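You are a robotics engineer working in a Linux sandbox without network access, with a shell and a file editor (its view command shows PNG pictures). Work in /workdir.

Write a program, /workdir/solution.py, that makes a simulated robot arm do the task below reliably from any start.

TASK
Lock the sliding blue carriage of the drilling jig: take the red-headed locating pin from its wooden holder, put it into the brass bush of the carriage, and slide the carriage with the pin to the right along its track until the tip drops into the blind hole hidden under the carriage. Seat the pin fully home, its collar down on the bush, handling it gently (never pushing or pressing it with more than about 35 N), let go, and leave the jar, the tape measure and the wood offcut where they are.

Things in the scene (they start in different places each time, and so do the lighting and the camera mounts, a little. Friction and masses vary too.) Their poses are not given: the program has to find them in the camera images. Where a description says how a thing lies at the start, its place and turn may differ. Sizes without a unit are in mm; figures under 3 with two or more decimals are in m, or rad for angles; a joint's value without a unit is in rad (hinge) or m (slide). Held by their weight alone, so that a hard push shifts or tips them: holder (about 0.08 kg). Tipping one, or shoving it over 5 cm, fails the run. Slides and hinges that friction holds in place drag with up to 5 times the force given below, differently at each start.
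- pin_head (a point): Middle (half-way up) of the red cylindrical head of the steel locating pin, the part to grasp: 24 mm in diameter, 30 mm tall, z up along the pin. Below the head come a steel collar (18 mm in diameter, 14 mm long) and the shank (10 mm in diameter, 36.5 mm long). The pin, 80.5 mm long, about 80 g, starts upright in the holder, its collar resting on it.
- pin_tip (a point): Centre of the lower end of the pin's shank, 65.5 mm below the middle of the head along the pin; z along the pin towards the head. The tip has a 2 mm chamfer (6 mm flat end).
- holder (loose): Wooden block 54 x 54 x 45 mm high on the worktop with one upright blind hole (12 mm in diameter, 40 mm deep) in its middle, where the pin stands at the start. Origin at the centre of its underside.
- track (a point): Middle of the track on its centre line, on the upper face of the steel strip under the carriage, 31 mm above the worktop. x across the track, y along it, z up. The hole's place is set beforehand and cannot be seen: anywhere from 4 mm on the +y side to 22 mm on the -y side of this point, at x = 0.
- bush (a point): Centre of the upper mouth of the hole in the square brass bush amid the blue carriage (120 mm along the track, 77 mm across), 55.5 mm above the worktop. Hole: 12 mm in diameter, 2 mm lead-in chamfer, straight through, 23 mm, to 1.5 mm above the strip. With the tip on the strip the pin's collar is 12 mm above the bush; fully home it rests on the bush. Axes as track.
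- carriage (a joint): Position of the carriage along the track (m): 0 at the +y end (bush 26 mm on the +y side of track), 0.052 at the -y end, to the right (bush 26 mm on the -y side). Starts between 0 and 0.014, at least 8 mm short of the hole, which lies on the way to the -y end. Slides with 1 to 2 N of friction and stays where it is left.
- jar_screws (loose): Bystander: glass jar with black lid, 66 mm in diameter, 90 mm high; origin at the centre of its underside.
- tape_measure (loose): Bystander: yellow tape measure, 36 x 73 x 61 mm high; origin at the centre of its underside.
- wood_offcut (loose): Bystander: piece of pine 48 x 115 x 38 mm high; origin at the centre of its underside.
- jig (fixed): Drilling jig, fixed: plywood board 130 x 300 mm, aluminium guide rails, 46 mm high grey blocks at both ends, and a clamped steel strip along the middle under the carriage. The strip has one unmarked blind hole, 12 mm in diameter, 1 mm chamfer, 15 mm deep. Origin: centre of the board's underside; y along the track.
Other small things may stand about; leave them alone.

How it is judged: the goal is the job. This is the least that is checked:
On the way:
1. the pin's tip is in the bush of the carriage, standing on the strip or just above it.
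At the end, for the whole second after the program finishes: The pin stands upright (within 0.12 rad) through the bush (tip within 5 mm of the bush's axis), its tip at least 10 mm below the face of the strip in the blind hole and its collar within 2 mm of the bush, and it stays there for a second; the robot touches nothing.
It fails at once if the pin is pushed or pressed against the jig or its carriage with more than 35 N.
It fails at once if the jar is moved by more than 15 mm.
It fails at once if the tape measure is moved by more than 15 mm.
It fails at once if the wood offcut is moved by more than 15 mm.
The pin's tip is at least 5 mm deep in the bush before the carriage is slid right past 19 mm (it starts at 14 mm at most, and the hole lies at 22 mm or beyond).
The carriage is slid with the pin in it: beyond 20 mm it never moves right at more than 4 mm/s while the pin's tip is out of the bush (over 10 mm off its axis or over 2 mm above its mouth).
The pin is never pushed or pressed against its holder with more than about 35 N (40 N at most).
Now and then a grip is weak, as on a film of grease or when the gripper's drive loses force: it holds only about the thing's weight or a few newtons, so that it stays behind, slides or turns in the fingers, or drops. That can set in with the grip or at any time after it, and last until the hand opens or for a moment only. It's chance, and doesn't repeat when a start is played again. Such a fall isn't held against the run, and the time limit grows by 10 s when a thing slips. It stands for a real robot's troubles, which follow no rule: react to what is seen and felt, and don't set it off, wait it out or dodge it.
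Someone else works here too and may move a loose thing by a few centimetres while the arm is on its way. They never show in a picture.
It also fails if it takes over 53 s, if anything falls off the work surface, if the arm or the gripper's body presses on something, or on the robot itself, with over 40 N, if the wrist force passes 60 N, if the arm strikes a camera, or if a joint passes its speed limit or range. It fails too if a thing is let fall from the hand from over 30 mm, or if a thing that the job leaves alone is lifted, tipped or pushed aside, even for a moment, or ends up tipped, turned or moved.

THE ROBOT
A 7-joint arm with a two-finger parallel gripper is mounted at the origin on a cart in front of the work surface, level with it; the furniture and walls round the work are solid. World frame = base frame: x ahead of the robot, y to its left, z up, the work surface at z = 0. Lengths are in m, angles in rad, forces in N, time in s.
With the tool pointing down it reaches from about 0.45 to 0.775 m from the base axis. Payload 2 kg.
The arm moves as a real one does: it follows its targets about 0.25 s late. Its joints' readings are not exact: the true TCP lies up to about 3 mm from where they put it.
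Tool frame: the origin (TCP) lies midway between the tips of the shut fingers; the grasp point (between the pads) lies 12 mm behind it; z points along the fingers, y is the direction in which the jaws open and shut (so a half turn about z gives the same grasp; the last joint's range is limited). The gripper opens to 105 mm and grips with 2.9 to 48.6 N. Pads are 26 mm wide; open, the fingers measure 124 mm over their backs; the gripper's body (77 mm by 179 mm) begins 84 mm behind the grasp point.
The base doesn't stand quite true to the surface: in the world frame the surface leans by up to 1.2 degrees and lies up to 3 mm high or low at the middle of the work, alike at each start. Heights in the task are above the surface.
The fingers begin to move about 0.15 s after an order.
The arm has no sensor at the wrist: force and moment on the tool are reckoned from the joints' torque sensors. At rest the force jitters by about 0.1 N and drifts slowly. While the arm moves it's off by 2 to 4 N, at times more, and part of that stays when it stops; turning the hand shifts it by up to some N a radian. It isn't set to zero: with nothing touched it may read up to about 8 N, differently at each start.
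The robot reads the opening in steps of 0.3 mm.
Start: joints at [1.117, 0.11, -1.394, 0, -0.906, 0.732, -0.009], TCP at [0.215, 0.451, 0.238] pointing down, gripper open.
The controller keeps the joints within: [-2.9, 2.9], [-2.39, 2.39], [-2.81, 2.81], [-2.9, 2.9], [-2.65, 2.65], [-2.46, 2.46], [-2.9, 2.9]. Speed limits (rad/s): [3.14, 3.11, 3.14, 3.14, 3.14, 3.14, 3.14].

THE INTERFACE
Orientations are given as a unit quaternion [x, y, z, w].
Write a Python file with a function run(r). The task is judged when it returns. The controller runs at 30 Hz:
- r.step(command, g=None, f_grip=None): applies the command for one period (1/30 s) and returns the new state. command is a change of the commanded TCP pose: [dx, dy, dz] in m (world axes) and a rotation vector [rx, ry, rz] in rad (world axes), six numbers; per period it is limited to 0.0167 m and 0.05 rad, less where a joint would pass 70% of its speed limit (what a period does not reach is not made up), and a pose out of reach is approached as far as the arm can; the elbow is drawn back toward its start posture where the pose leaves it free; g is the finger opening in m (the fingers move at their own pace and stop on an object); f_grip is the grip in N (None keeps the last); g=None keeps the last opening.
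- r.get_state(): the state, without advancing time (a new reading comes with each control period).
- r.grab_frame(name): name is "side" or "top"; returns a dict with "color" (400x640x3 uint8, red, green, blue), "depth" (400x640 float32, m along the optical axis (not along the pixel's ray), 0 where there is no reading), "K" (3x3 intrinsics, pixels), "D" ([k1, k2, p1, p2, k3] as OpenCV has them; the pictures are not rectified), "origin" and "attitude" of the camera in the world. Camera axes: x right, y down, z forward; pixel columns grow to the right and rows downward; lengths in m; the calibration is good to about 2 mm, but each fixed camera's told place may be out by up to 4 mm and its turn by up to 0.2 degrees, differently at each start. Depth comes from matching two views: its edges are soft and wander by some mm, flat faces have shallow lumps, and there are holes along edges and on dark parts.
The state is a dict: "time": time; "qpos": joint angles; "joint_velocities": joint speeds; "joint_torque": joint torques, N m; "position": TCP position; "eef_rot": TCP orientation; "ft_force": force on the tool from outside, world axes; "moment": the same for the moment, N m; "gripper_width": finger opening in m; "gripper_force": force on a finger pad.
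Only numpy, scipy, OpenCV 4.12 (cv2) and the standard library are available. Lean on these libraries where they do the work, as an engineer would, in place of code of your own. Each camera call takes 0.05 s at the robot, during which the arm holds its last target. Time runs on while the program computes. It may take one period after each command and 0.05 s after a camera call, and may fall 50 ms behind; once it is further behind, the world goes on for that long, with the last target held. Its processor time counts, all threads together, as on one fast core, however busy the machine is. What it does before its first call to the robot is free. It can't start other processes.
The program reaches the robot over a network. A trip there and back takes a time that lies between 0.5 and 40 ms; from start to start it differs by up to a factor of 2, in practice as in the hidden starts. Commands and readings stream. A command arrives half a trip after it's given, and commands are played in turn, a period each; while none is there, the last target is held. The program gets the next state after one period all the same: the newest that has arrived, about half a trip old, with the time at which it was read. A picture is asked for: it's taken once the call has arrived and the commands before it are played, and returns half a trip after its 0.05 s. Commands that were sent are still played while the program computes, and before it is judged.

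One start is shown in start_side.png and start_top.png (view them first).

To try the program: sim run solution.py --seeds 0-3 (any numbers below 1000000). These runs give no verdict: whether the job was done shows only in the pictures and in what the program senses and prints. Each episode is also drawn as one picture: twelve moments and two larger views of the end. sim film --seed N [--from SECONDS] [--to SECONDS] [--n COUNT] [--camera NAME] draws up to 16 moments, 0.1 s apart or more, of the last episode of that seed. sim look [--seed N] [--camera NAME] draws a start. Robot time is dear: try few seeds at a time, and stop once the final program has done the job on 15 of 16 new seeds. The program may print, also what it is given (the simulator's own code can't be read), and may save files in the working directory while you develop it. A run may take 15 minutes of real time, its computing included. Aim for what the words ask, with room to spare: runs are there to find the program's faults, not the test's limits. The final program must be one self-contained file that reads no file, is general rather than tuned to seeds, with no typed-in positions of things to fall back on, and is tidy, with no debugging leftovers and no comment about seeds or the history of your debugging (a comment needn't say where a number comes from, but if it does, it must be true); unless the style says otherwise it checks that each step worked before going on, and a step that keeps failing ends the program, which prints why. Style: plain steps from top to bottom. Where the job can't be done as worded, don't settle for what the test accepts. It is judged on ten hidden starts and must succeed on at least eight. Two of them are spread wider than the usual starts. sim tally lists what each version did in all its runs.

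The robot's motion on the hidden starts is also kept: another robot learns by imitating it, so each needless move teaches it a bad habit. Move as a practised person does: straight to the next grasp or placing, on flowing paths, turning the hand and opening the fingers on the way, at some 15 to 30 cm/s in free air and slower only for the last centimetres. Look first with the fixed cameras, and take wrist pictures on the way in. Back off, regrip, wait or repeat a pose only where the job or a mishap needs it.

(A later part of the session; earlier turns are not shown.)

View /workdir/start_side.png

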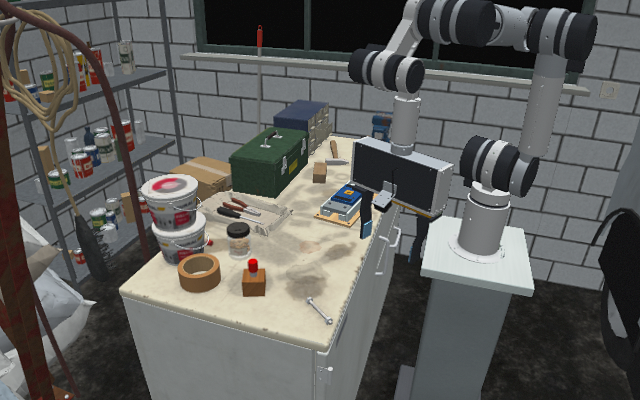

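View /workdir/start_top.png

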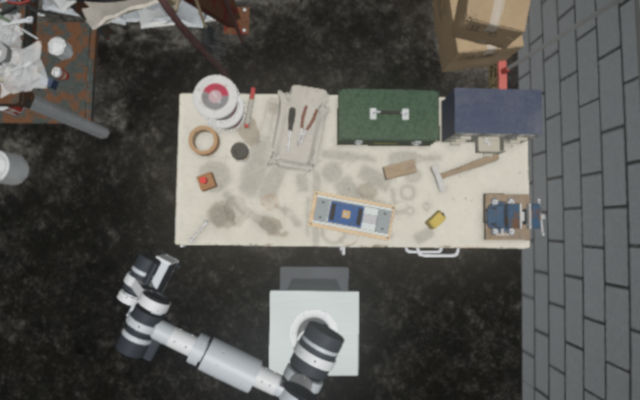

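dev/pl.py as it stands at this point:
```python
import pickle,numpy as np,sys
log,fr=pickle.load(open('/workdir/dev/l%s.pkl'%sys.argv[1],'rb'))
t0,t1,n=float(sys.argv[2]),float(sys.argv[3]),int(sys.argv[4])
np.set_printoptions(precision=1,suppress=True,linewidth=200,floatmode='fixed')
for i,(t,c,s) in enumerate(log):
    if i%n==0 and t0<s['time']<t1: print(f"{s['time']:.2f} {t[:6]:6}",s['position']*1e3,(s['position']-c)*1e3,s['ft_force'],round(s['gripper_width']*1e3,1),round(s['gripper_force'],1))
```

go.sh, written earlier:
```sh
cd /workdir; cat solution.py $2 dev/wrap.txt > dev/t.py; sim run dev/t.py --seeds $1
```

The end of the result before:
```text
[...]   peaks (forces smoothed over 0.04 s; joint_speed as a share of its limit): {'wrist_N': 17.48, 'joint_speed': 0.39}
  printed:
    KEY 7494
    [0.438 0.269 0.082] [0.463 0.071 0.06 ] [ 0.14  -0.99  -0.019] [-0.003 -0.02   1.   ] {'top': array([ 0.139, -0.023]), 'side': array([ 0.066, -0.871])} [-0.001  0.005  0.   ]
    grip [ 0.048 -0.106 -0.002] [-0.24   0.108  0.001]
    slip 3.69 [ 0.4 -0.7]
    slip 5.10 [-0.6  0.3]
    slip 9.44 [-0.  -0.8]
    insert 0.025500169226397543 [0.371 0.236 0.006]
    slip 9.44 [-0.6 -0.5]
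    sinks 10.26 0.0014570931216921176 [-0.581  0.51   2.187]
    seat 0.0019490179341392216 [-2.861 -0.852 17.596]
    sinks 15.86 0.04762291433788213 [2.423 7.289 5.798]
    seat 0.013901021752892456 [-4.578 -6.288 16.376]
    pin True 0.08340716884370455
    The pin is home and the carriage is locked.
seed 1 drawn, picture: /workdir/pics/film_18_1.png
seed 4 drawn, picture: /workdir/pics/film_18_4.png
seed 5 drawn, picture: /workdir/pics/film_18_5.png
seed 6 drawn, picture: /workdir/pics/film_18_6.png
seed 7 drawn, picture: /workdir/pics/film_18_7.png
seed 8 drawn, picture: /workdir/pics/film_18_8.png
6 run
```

```bash
cd /workdir; python3 dev/pl.py 7624 11.2 17.7 3; echo; python3 dev/pl.py 9823 10.5 15.9 3; echo; python3 dev/pl.py 2915 12.5 16.5 3; echo;  python3 dev/pl.py 7494 8.7 11 3
```

```text



8.78 feel_d [463.8  70.4  89.4] [ 0.3 -0.4  2.5] [ 3.4 -0.9  1.2] 23.1 48.0
8.88 feel_d [463.8  70.4  88.7] [ 0.3 -0.4  2.4] [3.8 0.3 1.1] 23.1 48.0
8.97 feel_d [463.8  70.4  88.0] [ 0.3 -0.4  2.0] [ 4.7 -0.0  1.4] 23.1 48.0
9.07 feel_d [463.8  70.4  87.4] [ 0.2 -0.4  1.8] [ 4.6 -1.2  3.4] 23.1 48.0
9.18 feel_d [463.8  70.8  87.3] [ 0.3 -0.1  2.1] [ 4.6 -2.1  5.3] 23.1 48.0
9.28 feel_d [464.0  71.0  87.3] [0.4 0.2 1.2] [ 3.4 -2.1  8.5] 23.1 48.0
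9.38 feel_d [463.9  71.0  87.3] [0.4 0.2 1.3] [ 3.3 -2.4  8.6] 23.1 48.0
9.62 slide_ [464.0  71.0  87.3] [0.4 0.6 1.4] [ 3.3 -2.0  8.5] 23.1 48.0
9.72 slide_ [463.9  71.0  87.3] [0.2 1.7 1.4] [ 3.4 -2.3  8.6] 23.1 48.0
9.82 slide_ [464.0  71.0  87.3] [0.1 2.8 1.5] [ 3.5 -2.3  9.2] 23.1 48.0
9.93 slide_ [464.2  71.1  87.1] [0.1 3.9 1.4] [ 4.3 -0.8  3.3] 23.7 12.0
10.03 slide_ [463.9  71.1  86.4] [-0.2  4.1  0.9] [ 3.8 -0.9  2.3] 23.7 7.1
10.12 slide_ [463.9  70.9  86.2] [-0.2  3.9  1.0] [ 2.7 -0.8  2.1] 23.7 7.0
10.22 slide_ [464.0  69.8  86.1] [-0.1  2.8  1.1] [ 2.9 -1.0  2.0] 23.7 7.0
10.32 feel_d [464.0  68.6  85.9] [0.1 0.3 2.7] [ 4.4 -1.1  2.0] 23.7 7.0
10.43 feel_d [464.1  68.1  85.6] [ 0.2 -0.3  4.5] [ 3.7 -1.1  2.7] 23.7 7.0
10.53 feel_d [464.3  68.1  85.3] [ 0.4 -0.2  1.0] [ 1.6 -2.4 14.6] 23.1 48.0
10.62 feel_d [464.4  68.1  85.3] [ 0.5 -0.2  0.7] [ 1.3 -2.5 17.8] 23.1 48.0
10.72 slide_ [464.4  68.1  85.3] [ 0.6 -0.2  0.5] [ 1.1 -2.7 17.8] 23.1 48.0
10.82 slide_ [464.4  68.1  85.3] [0.5 0.9 0.3] [ 1.2 -2.3 17.8] 23.1 48.0
10.93 slide_ [464.4  68.1  85.3] [0.4 2.1 0.1] [ 1.2 -2.5 17.7] 23.1 48.0
Traceback (most recent call last):
  File "/workdir/dev/pl.py", line 2, in <module>
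    log,fr=pickle.load(open('/workdir/dev/l%s.pkl'%sys.argv[1],'rb'))
                       ~~~~^^^^^^^^^^^^^^^^^^^^^^^^^^^^^^^^^^^^^^^^^
FileNotFoundError: [Errno 2] No such file or directory: '/workdir/dev/l7624.pkl'
Traceback (most recent call last):
  File "/workdir/dev/pl.py", line 2, in <module>
    log,fr=pickle.load(open('/workdir/dev/l%s.pkl'%sys.argv[1],'rb'))
                       ~~~~^^^^^^^^^^^^^^^^^^^^^^^^^^^^^^^^^^^^^^^^^
FileNotFoundError: [Errno 2] No such file or directory: '/workdir/dev/l9823.pkl'
Traceback (most recent call last):
  File "/workdir/dev/pl.py", line 2, in <module>
    log,fr=pickle.load(open('/workdir/dev/l%s.pkl'%sys.argv[1],'rb'))
                       ~~~~^^^^^^^^^^^^^^^^^^^^^^^^^^^^^^^^^^^^^^^^^
FileNotFoundError: [Errno 2] No such file or directory: '/workdir/dev/l2915.pkl'
```

```bash
cd /workdir; sed -i "s/        s.log.append((f.f_code.co_name,s.cmd,st)); return st/        s.log.append((f.f_code.co_name,s.cmd,st))\n        if st['time']>globals().get('CUT',50): raise Failure('dev cut')\n        return st/" dev/wrap.txt; echo "CUT=17" > dev/cut.txt; sh dev/go.sh 4,6 dev/cut.txt | grep -v slip;  python3 dev/pl.py 7624 10.6 17.7 2; echo; python3 dev/pl.py 2915 12.5 16.5 2
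```

```text
seed 4: ran (18.4 s)
  peaks (forces smoothed over 0.04 s; joint_speed as a share of its limit): {'wrist_N': 20.91, 'joint_speed': 0.34}
  printed:
    KEY 7624
    [0.533 0.42  0.083] [0.54  0.014 0.055] [-0.207 -0.978 -0.023] [-0.006 -0.022  1.   ] {'top': array([-0.021,  0.034]), 'side': array([-0.201, -2.253])} [-0.003  0.008  0.   ]
    grip [ 0.021 -0.005  0.   ] [2.037 0.194 0.017]
    insert 0.02788841349869177 [0.416 0.644 0.017]
    Stopped: dev cut.
seed 6: ran (18.41 s)
  peaks (forces smoothed over 0.04 s; joint_speed as a share of its limit): {'wrist_N': 23.36, 'joint_speed': 0.37}
  printed:
    KEY 2915
    [0.495 0.307 0.086] [ 0.501 -0.008  0.062] [-0.057 -0.998 -0.021] [-0.007 -0.02   1.   ] {'top': array([0.479, 0.231]), 'side': array([-0.069,  0.689])} [-0.001  0.003  0.   ]
    grip [-0.028  0.061  0.001] [1.75  0.534 0.023]
    insert 0.024876260822422308 [0.853 0.711 0.02 ]
    sinks 13.73 0.027369208767173837 [2.167 7.108 6.663]
    seat 0.0012603569453793484 [1.521 8.085 7.989]
    sinks 15.93 0.03845098222831026 [ 3.954 17.486 16.3  ]
    seat 0.0023466331585024758 [ 0.899 17.727 17.026]
    sinks 16.17 0.039083780530588134 [ 1.085 17.699 16.628]
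    seat 0.002211101138152566 [-0.43  11.457 16.206]
    Stopped: dev cut.
seed 4 drawn, picture: /workdir/pics/film_20_4.png
seed 6 drawn, picture: /workdir/pics/film_20_6.png
2 run
10.62 feel_d [538.7  13.4  85.1] [0.3 0.3 1.6] [ 0.6 -4.2  1.7] 23.1 48.0
10.69 feel_d [538.7  13.4  84.9] [0.3 0.3 1.6] [ 0.5 -4.2  1.5] 23.1 48.0
10.76 feel_d [538.7  13.4  84.6] [0.2 0.4 1.6] [ 0.2 -4.1  1.3] 23.1 48.0
10.82 feel_d [538.7  13.4  84.4] [0.2 0.4 1.5] [ 0.3 -4.4  1.2] 23.1 48.0
10.89 feel_d [538.7  13.4  84.2] [0.2 0.3 1.6] [ 0.3 -3.6  1.8] 23.1 48.0
10.96 feel_d [538.7  13.4  83.9] [0.2 0.3 1.6] [ 0.6 -3.5  1.4] 23.1 48.0
11.03 feel_d [538.7  13.4  83.7] [0.2 0.3 1.5] [ 0.6 -3.8  1.5] 23.1 48.0
11.09 feel_d [538.7  13.5  83.5] [0.2 0.3 1.6] [ 0.9 -3.9  2.9] 23.1 48.0
11.16 feel_d [538.7  13.5  83.4] [0.2 0.3 1.7] [ 0.2 -3.8  4.4] 23.1 48.0
11.22 feel_d [538.7  13.5  83.4] [0.3 0.3 1.1] [-0.2 -3.9  5.6] 23.1 48.0
11.29 feel_d [538.8  13.5  83.4] [0.3 0.3 1.2] [-0.4 -3.6  6.6] 23.1 48.0
11.36 feel_d [538.8  13.4  83.4] [0.3 0.3 1.3] [-0.4 -3.9  6.4] 23.1 48.0
11.43 feel_d [538.8  13.4  83.4] [0.3 0.3 1.4] [-0.4 -3.8  6.6] 23.1 48.0
11.62 slide_ [538.8  13.5  83.4] [0.4 1.1 1.4] [-0.4 -3.7  6.5] 23.1 48.0
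11.69 slide_ [538.8  13.4  83.4] [0.6 1.8 1.5] [-0.5 -3.8  6.5] 23.1 48.0
11.76 slide_ [538.8  13.4  83.4] [0.8 2.5 1.6] [-0.5 -3.7  6.6] 23.1 48.0
11.82 slide_ [538.8  13.5  83.4] [0.9 3.2 1.6] [-0.7 -3.7  7.8] 23.1 48.0
11.89 slide_ [538.8  13.5  83.3] [1.1 3.9 1.6] [-0.5 -3.9 11.1] 23.1 48.0
11.96 slide_ [538.8  13.4  83.3] [1.2 4.6 1.5] [-1.0 -3.7 12.3] 23.1 48.0
12.03 slide_ [538.8  13.4  83.3] [1.4 5.3 1.4] [-0.6 -3.8 13.3] 23.1 48.0
12.09 slide_ [538.8  13.4  83.3] [1.5 6.1 1.3] [-0.4 -3.9 14.8] 23.1 48.0
12.16 slide_ [538.8  13.4  83.2] [1.7 6.8 1.2] [-0.3 -3.4 16.2] 23.1 48.0
12.22 slide_ [538.8  13.3  83.2] [1.8 7.4 1.0] [-0.2 -2.5 16.8] 23.1 48.0
12.29 slide_ [538.9  13.0  83.2] [2.0 7.8 0.9] [ 0.6 -0.8 17.3] 23.1 48.0
12.36 slide_ [538.9  12.5  83.1] [2.3 8.0 0.7] [ 0.3  0.9 19.2] 23.1 48.0
12.43 slide_ [539.0  12.0  83.1] [2.5 8.3 0.5] [ 0.3  2.5 19.3] 23.1 48.0
12.49 slide_ [539.1  11.6  83.1] [2.8 8.5 0.3] [ 1.1  3.4 19.1] 23.1 48.0
12.56 slide_ [539.1  11.0  83.1] [2.9 8.7 0.0] [ 1.1  4.0 19.5] 23.1 48.0
12.62 slide_ [539.1  10.4  83.0] [ 3.1  8.8 -0.2] [ 0.4  4.4 20.9] 23.1 48.0
12.69 slide_ [539.0   9.8  83.1] [ 3.1  8.9 -0.4] [ 1.2  5.9 18.5] 23.1 48.0
12.76 slide_ [539.1   9.3  83.1] [ 3.3  9.1 -0.5] [ 2.0  6.8 17.1] 23.1 48.0
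12.82 slide_ [538.9   8.8  83.1] [ 3.3  9.3 -0.7] [ 2.0  6.2 15.8] 23.1 48.0
12.89 slide_ [538.7   8.1  83.1] [ 3.3  9.4 -0.8] [ 1.9  7.0 14.2] 23.1 48.0
12.96 slide_ [538.6   7.3  83.1] [ 3.3  9.3 -0.9] [ 1.1  6.0 14.1] 23.1 48.0
13.03 slide_ [538.4   6.6  83.0] [ 3.3  9.3 -1.0] [ 1.5  5.8 13.3] 23.1 48.0
13.09 slide_ [538.3   5.8  83.0] [ 3.3  9.3 -1.1] [ 1.3  5.9 12.7] 23.1 48.0
13.16 slide_ [538.1   5.1  83.0] [ 3.3  9.3 -1.2] [ 1.8  6.5 12.5] 23.1 48.0
13.22 slide_ [537.9   4.4  83.0] [ 3.2  9.3 -1.2] [ 1.8  5.9 12.3] 23.1 48.0
13.29 slide_ [537.8   3.6  83.0] [ 3.3  9.2 -1.3] [ 2.6  6.7 12.0] 23.1 48.0
13.36 slide_ [537.6   2.9  83.0] [ 3.2  9.2 -1.3] [ 2.4  6.6 11.8] 23.1 48.0
13.43 slide_ [537.4   2.2  83.0] [ 3.2  9.2 -1.4] [ 2.2  7.1 10.7] 23.1 48.0
13.49 slide_ [537.3   1.4  83.0] [ 3.2  9.2 -1.4] [ 2.3  6.2 10.3] 23.1 48.0
13.56 slide_ [537.1   0.7  83.0] [ 3.2  9.1 -1.4] [2.2 5.8 9.4] 23.1 48.0
13.62 slide_ [536.9  -0.1  83.0] [ 3.2  9.1 -1.5] [2.4 6.4 9.6] 23.1 48.0
13.69 slide_ [536.8  -0.8  83.0] [ 3.2  9.1 -1.4] [2.6 7.0 9.2] 23.1 48.0
13.76 slide_ [536.6  -1.5  83.0] [ 3.2  9.1 -1.4] [2.5 6.1 8.7] 23.1 48.0
13.82 slide_ [536.5  -2.3  82.9] [ 3.2  9.1 -1.4] [3.2 5.8 8.4] 23.1 48.0
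13.89 slide_ [536.3  -3.0  82.9] [ 3.2  9.1 -1.4] [2.9 6.2 8.4] 23.1 48.0
13.96 slide_ [536.2  -3.7  82.9] [ 3.2  9.1 -1.4] [3.3 6.0 8.2] 23.1 48.0
14.03 slide_ [536.1  -4.4  82.9] [ 3.2  9.1 -1.4] [2.6 5.6 9.7] 23.1 48.0
14.09 slide_ [535.9  -5.1  82.9] [ 3.2  9.1 -1.4] [2.8 5.3 9.9] 23.1 48.0
14.16 slide_ [535.8  -5.9  82.9] [ 3.2  9.1 -1.4] [2.5 5.5 9.4] 23.1 48.0
14.22 slide_ [535.6  -6.6  82.8] [ 3.2  9.1 -1.4] [2.7 6.3 8.9] 23.1 48.0
14.29 slide_ [535.5  -7.3  82.8] [ 3.3  9.1 -1.4] [2.2 5.6 8.2] 23.1 48.0
14.36 slide_ [535.3  -8.0  82.8] [ 3.2  9.0 -1.4] [1.8 6.1 9.1] 23.1 48.0
14.43 slide_ [535.2  -8.8  82.8] [ 3.3  9.0 -1.4] [2.2 5.9 9.1] 23.1 48.0
14.49 slide_ [535.0  -9.5  82.8] [ 3.3  9.0 -1.4] [1.8 6.6 8.9] 23.1 48.0
14.56 slide_ [534.9 -10.2  82.7] [ 3.2  9.0 -1.5] [2.3 5.9 9.4] 23.1 48.0
14.62 slide_ [534.7 -11.0  82.7] [ 3.2  9.0 -1.5] [1.9 5.8 9.9] 23.1 48.0
14.69 slide_ [534.5 -11.7  82.6] [ 3.2  8.9 -1.5] [2.0 5.3 9.0] 23.1 48.0
14.76 slide_ [534.3 -12.5  82.5] [ 3.2  8.9 -1.6] [1.9 4.1 8.7] 23.1 48.0
14.82 slide_ [534.1 -13.3  82.4] [ 3.1  8.8 -1.7] [2.1 3.3 7.1] 23.1 48.0
14.89 slide_ [533.8 -14.2  81.9] [ 2.9  8.6 -2.2] [2.7 2.6 2.0] 23.1 48.0
14.96 slide_ [533.4 -15.6  81.7] [ 2.6  7.5 -2.2] [4.4 0.7 0.2] 23.1 48.0
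15.03 slide_ [532.9 -17.4  81.8] [ 2.1  5.7 -1.9] [ 4.7  0.1 -4.8] 23.1 48.0
15.09 slide_ [532.4 -19.0  82.0] [ 1.6  4.2 -1.4] [ 4.6  0.3 -4.0] 23.1 48.0
15.16 slide_ [532.4 -19.7  82.3] [ 1.5  3.4 -0.9] [ 4.8  2.3 -3.8] 23.1 48.0
15.22 slide_ [532.2 -20.1  82.4] [ 1.3  3.0 -0.6] [ 3.7  1.5 -0.0] 23.1 48.0
15.29 slide_ [532.2 -20.4  82.4] [ 1.3  2.7 -0.3] [ 3.8  1.8 -0.7] 23.1 48.0
15.36 slide_ [532.1 -20.7  82.5] [ 1.2  2.4 -0.1] [ 3.9  1.9 -0.5] 23.1 48.0
15.43 slide_ [532.1 -20.9  82.6] [1.2 2.2 0.1] [3.5 2.4 0.6] 23.1 48.0
15.49 slide_ [532.1 -20.9  82.6] [1.2 2.2 0.3] [3.5 2.5 0.6] 23.1 48.0
15.56 slide_ [532.1 -20.9  82.6] [1.2 2.2 0.5] [3.6 2.2 0.5] 23.1 48.0
15.62 slide_ [532.1 -21.0  82.5] [1.2 2.1 0.6] [3.1 2.5 2.4] 23.1 48.0
15.69 slide_ [532.1 -21.0  82.5] [1.3 2.5 0.7] [2.8 2.4 4.7] 23.1 48.0
15.76 slide_ [532.2 -20.9  82.5] [1.5 3.2 0.8] [3.2 2.6 5.2] 23.1 48.0
15.82 slide_ [532.2 -21.0  82.4] [1.6 3.9 0.9] [2.6 2.5 6.2] 23.1 48.0
15.89 slide_ [532.2 -21.2  82.4] [1.8 4.4 0.9] [2.7 2.8 7.5] 23.1 48.0
15.96 slide_ [532.1 -21.6  82.4] [1.9 4.7 0.9] [2.4 3.9 8.4] 23.1 48.0
16.02 slide_ [532.1 -22.1  82.4] [2.0 4.9 1.0] [2.1 4.0 9.7] 23.1 48.0
16.09 slide_ [532.0 -22.7  82.4] [2.1 5.1 1.0] [2.1 4.0 8.4] 23.1 48.0
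16.16 slide_ [531.8 -23.4  82.4] [2.0 5.1 1.0] [1.4 4.4 8.6] 23.1 48.0
16.23 slide_ [531.7 -24.0  82.4] [2.1 5.2 1.1] [0.3 5.1 8.7] 23.1 48.0
16.29 slide_ [531.6 -24.7  82.4] [2.1 5.2 1.1] [-0.1  3.6  8.0] 23.1 48.0
16.36 slide_ [531.5 -25.4  82.4] [2.1 5.2 1.1] [-0.1  3.7  8.9] 23.1 48.0
16.43 slide_ [531.4 -26.1  82.4] [2.2 5.2 1.1] [0.0 4.1 9.9] 23.1 48.0
16.49 slide_ [531.2 -26.8  82.4] [2.2 5.2 1.1] [ 0.9  4.4 10.6] 23.1 48.0
16.56 slide_ [531.1 -27.5  82.4] [2.2 5.3 1.1] [1.1 5.6 9.9] 23.1 48.0
16.62 slide_ [530.9 -28.2  82.4] [2.2 5.2 1.1] [1.9 5.7 9.4] 23.1 48.0
16.69 slide_ [530.8 -29.0  82.4] [2.2 5.2 1.0] [ 1.6  5.5 10.4] 23.1 48.0
16.76 slide_ [530.6 -29.7  82.3] [2.2 5.3 1.0] [1.8 5.3 9.4] 23.1 48.0
16.82 slide_ [530.5 -30.4  82.3] [2.2 5.2 1.0] [1.3 4.9 9.5] 23.1 48.0
16.89 slide_ [530.3 -31.1  82.3] [2.2 5.2 1.0] [0.5 4.5 8.9] 23.1 48.0
16.96 slide_ [530.2 -31.9  82.3] [2.2 5.2 1.0] [0.4 4.5 9.7] 23.1 48.0
17.02 slide_ [530.0 -32.6  82.3] [2.2 5.2 1.0] [0.3 5.1 9.5] 23.1 48.0

12.57 slide_ [502.0 -27.1  88.6] [1.4 7.1 1.5] [-4.4  8.2 12.9] 23.1 48.0
12.63 slide_ [502.0 -27.8  88.6] [1.4 7.1 1.4] [-4.6  7.3 11.7] 23.1 48.0
12.70 slide_ [501.9 -28.6  88.5] [1.4 7.1 1.3] [-4.8  7.3 10.0] 23.1 48.0
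12.77 slide_ [501.8 -29.4  88.4] [1.4 7.0 1.2] [-4.2  7.0  8.6] 23.1 48.0
12.83 slide_ [501.7 -30.1  88.4] [1.3 7.0 1.2] [-4.4  7.8  6.3] 23.1 48.0
12.90 slide_ [501.6 -30.9  88.1] [1.2 6.9 1.0] [-4.6  8.0  3.1] 23.1 48.0
12.97 slide_ [501.5 -31.7  88.0] [1.1 6.7 1.0] [-4.0  8.0  3.4] 23.1 48.0
13.03 slide_ [501.4 -32.5  87.9] [1.1 6.5 1.0] [-4.4  7.8  2.7] 23.1 48.0
13.10 slide_ [501.4 -33.2  87.8] [1.1 6.1 1.1] [-4.3  6.9  2.5] 23.1 48.0
13.17 slide_ [501.3 -33.8  87.8] [1.0 5.8 1.2] [-3.5  7.5  2.7] 23.1 48.0
13.23 slide_ [501.2 -34.4  87.7] [1.0 5.6 1.2] [-3.0  7.2  3.4] 23.1 48.0
13.30 slide_ [501.2 -34.8  87.6] [0.9 5.6 1.3] [-3.4  6.9  2.8] 23.1 48.0
13.37 slide_ [501.1 -35.3  87.5] [0.9 5.5 1.3] [-3.5  6.8  3.2] 23.1 48.0
13.43 slide_ [501.1 -35.6  87.4] [0.9 5.6 1.4] [-3.3  7.4  3.1] 23.1 48.0
13.50 slide_ [501.1 -36.0  87.4] [0.9 5.6 1.5] [-3.0  8.1  3.4] 23.1 48.0
13.57 slide_ [501.1 -36.3  87.4] [1.0 5.9 1.6] [-3.4  8.0  4.9] 23.1 48.0
13.63 slide_ [501.1 -36.6  87.3] [1.0 6.3 1.7] [-3.5  8.0  5.6] 23.1 48.0
13.70 slide_ [501.2 -36.6  87.3] [1.1 7.0 1.7] [-3.7  8.4  5.9] 23.1 48.0
13.77 feel_d [501.2 -36.9  87.3] [0.7 1.8 1.1] [-3.2  9.5  6.8] 23.1 48.0
13.83 feel_d [501.2 -37.2  87.2] [0.6 0.7 1.1] [-4.1  9.5  7.5] 23.1 48.0
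13.90 feel_d [501.2 -37.2  87.2] [ 0.4 -0.0  1.2] [-3.9  9.5  7.3] 23.1 48.0
13.97 slide_ [501.2 -37.2  87.2] [ 0.4 -0.1  1.2] [-3.9  9.3  6.9] 23.1 48.0
14.03 slide_ [501.2 -37.2  87.2] [0.4 0.7 1.3] [-4.0  9.5  7.1] 23.1 48.0
14.10 slide_ [501.2 -37.2  87.2] [0.5 1.4 1.4] [-4.1  9.8  7.0] 23.1 48.0
14.17 slide_ [501.2 -37.2  87.2] [0.5 2.1 1.4] [-3.8  9.7  7.2] 23.1 48.0
14.23 slide_ [501.2 -37.2  87.2] [0.6 2.9 1.5] [-3.8  9.8  6.8] 23.1 48.0
14.30 slide_ [501.2 -37.2  87.2] [0.6 3.6 1.5] [-3.8  9.8  6.9] 23.1 48.0
14.37 slide_ [501.2 -37.2  87.2] [0.6 4.3 1.6] [-3.7  9.8  7.2] 23.1 48.0
14.43 slide_ [501.2 -37.2  87.2] [0.7 5.0 1.7] [-3.5 10.1  6.9] 23.1 48.0
14.50 slide_ [501.2 -37.2  87.1] [0.7 5.8 1.6] [-4.0  9.7  9.7] 23.1 48.0
14.57 slide_ [501.3 -37.2  87.0] [0.8 6.5 1.6] [-4.7  9.8 11.1] 23.1 48.0
14.63 slide_ [501.2 -37.2  87.0] [0.8 7.2 1.5] [-4.9 10.0 11.8] 23.1 48.0
14.70 slide_ [501.3 -37.3  87.0] [0.9 7.9 1.4] [-4.7 10.2 12.2] 23.1 48.0
14.77 slide_ [501.3 -37.7  87.0] [1.0 8.2 1.4] [-4.3 11.1 12.7] 23.1 48.0
14.83 slide_ [501.3 -37.9  87.0] [1.0 8.8 1.3] [-4.3 11.5 13.1] 23.1 48.0
14.90 slide_ [501.3 -38.3  86.9] [1.1 9.1 1.3] [-4.2 13.7 13.9] 23.1 48.0
14.97 slide_ [501.3 -38.9  86.9] [1.1 9.2 1.2] [-3.8 13.4 12.3] 23.1 48.0
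15.03 slide_ [501.4 -39.7  86.9] [1.2 9.2 1.1] [-3.0 12.9 11.3] 23.1 48.0
15.10 slide_ [501.4 -40.4  86.8] [1.3 9.2 1.0] [-2.8 13.1 10.8] 23.1 48.0
15.17 slide_ [501.5 -41.2  86.8] [1.4 9.1 1.0] [-2.3 12.3 10.2] 23.1 48.0
15.23 slide_ [501.5 -41.9  86.8] [1.5 9.1 0.9] [-1.5 12.2 10.8] 23.1 48.0
15.30 slide_ [501.6 -42.7  86.7] [1.5 9.1 0.9] [-1.5 12.5  9.6] 23.1 48.0
15.37 slide_ [501.6 -43.4  86.7] [1.5 9.1 0.9] [-0.6 13.3 10.4] 23.1 48.1
15.43 slide_ [501.7 -44.1  86.6] [1.3 9.2 0.8] [-0.1 14.6  9.9] 23.1 48.1
15.50 slide_ [501.8 -44.8  86.6] [1.2 9.3 0.8] [-0.3 14.2 10.5] 23.1 48.1
15.57 slide_ [501.8 -45.2  86.5] [1.0 9.5 0.7] [-1.0 15.2 12.9] 23.1 48.1
15.63 slide_ [501.9 -45.6  86.4] [0.9 9.9 0.5] [-0.5 14.8 14.3] 23.1 48.1
15.70 slide_ [502.0 -46.3  86.3] [ 0.8 10.0  0.3] [-0.1 16.3 16.5] 23.1 48.1
15.77 slide_ [502.1 -46.9  86.2] [ 0.7 10.1  0.1] [-0.3 18.0 16.3] 23.1 48.1
15.83 slide_ [502.2 -47.2  86.1] [ 0.6 10.5 -0.1] [-0.4 18.1 16.0] 23.1 48.0
15.90 slide_ [502.3 -47.7  86.0] [ 0.6 10.8 -0.3] [-0.9 19.0 15.6] 23.1 48.0
15.97 feel_d [502.4 -48.2  86.0] [ 0.2  5.3 -0.6] [-1.8 18.8 15.1] 23.1 48.0
16.03 feel_d [502.5 -48.6  85.9] [ 0.2  4.1 -0.9] [-3.0 19.2 16.2] 23.1 48.0
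16.10 feel_d [502.6 -48.6  85.9] [ 0.2  3.3 -1.1] [-4.7 19.2 16.3] 23.1 48.0
16.17 slide_ [502.6 -48.6  85.9] [ 0.1  3.3 -1.2] [-4.4 19.1 15.5] 23.1 48.0
16.23 feel_d [502.6 -48.6  86.0] [-0.1  0.2 -1.5] [-4.1 19.0 14.8] 23.1 48.0
16.30 feel_d [502.5 -48.4  86.0] [-0.2 -0.4 -1.7] [-4.5 16.6 14.3] 23.1 48.0
16.37 feel_d [502.5 -47.9  86.1] [-0.2 -0.6 -1.7] [-6.2 11.5 15.6] 23.1 47.9
16.43 slide_ [502.5 -47.2  86.2] [-0.2  0.8 -1.8] [-6.3  7.7 15.9] 23.1 47.9
```

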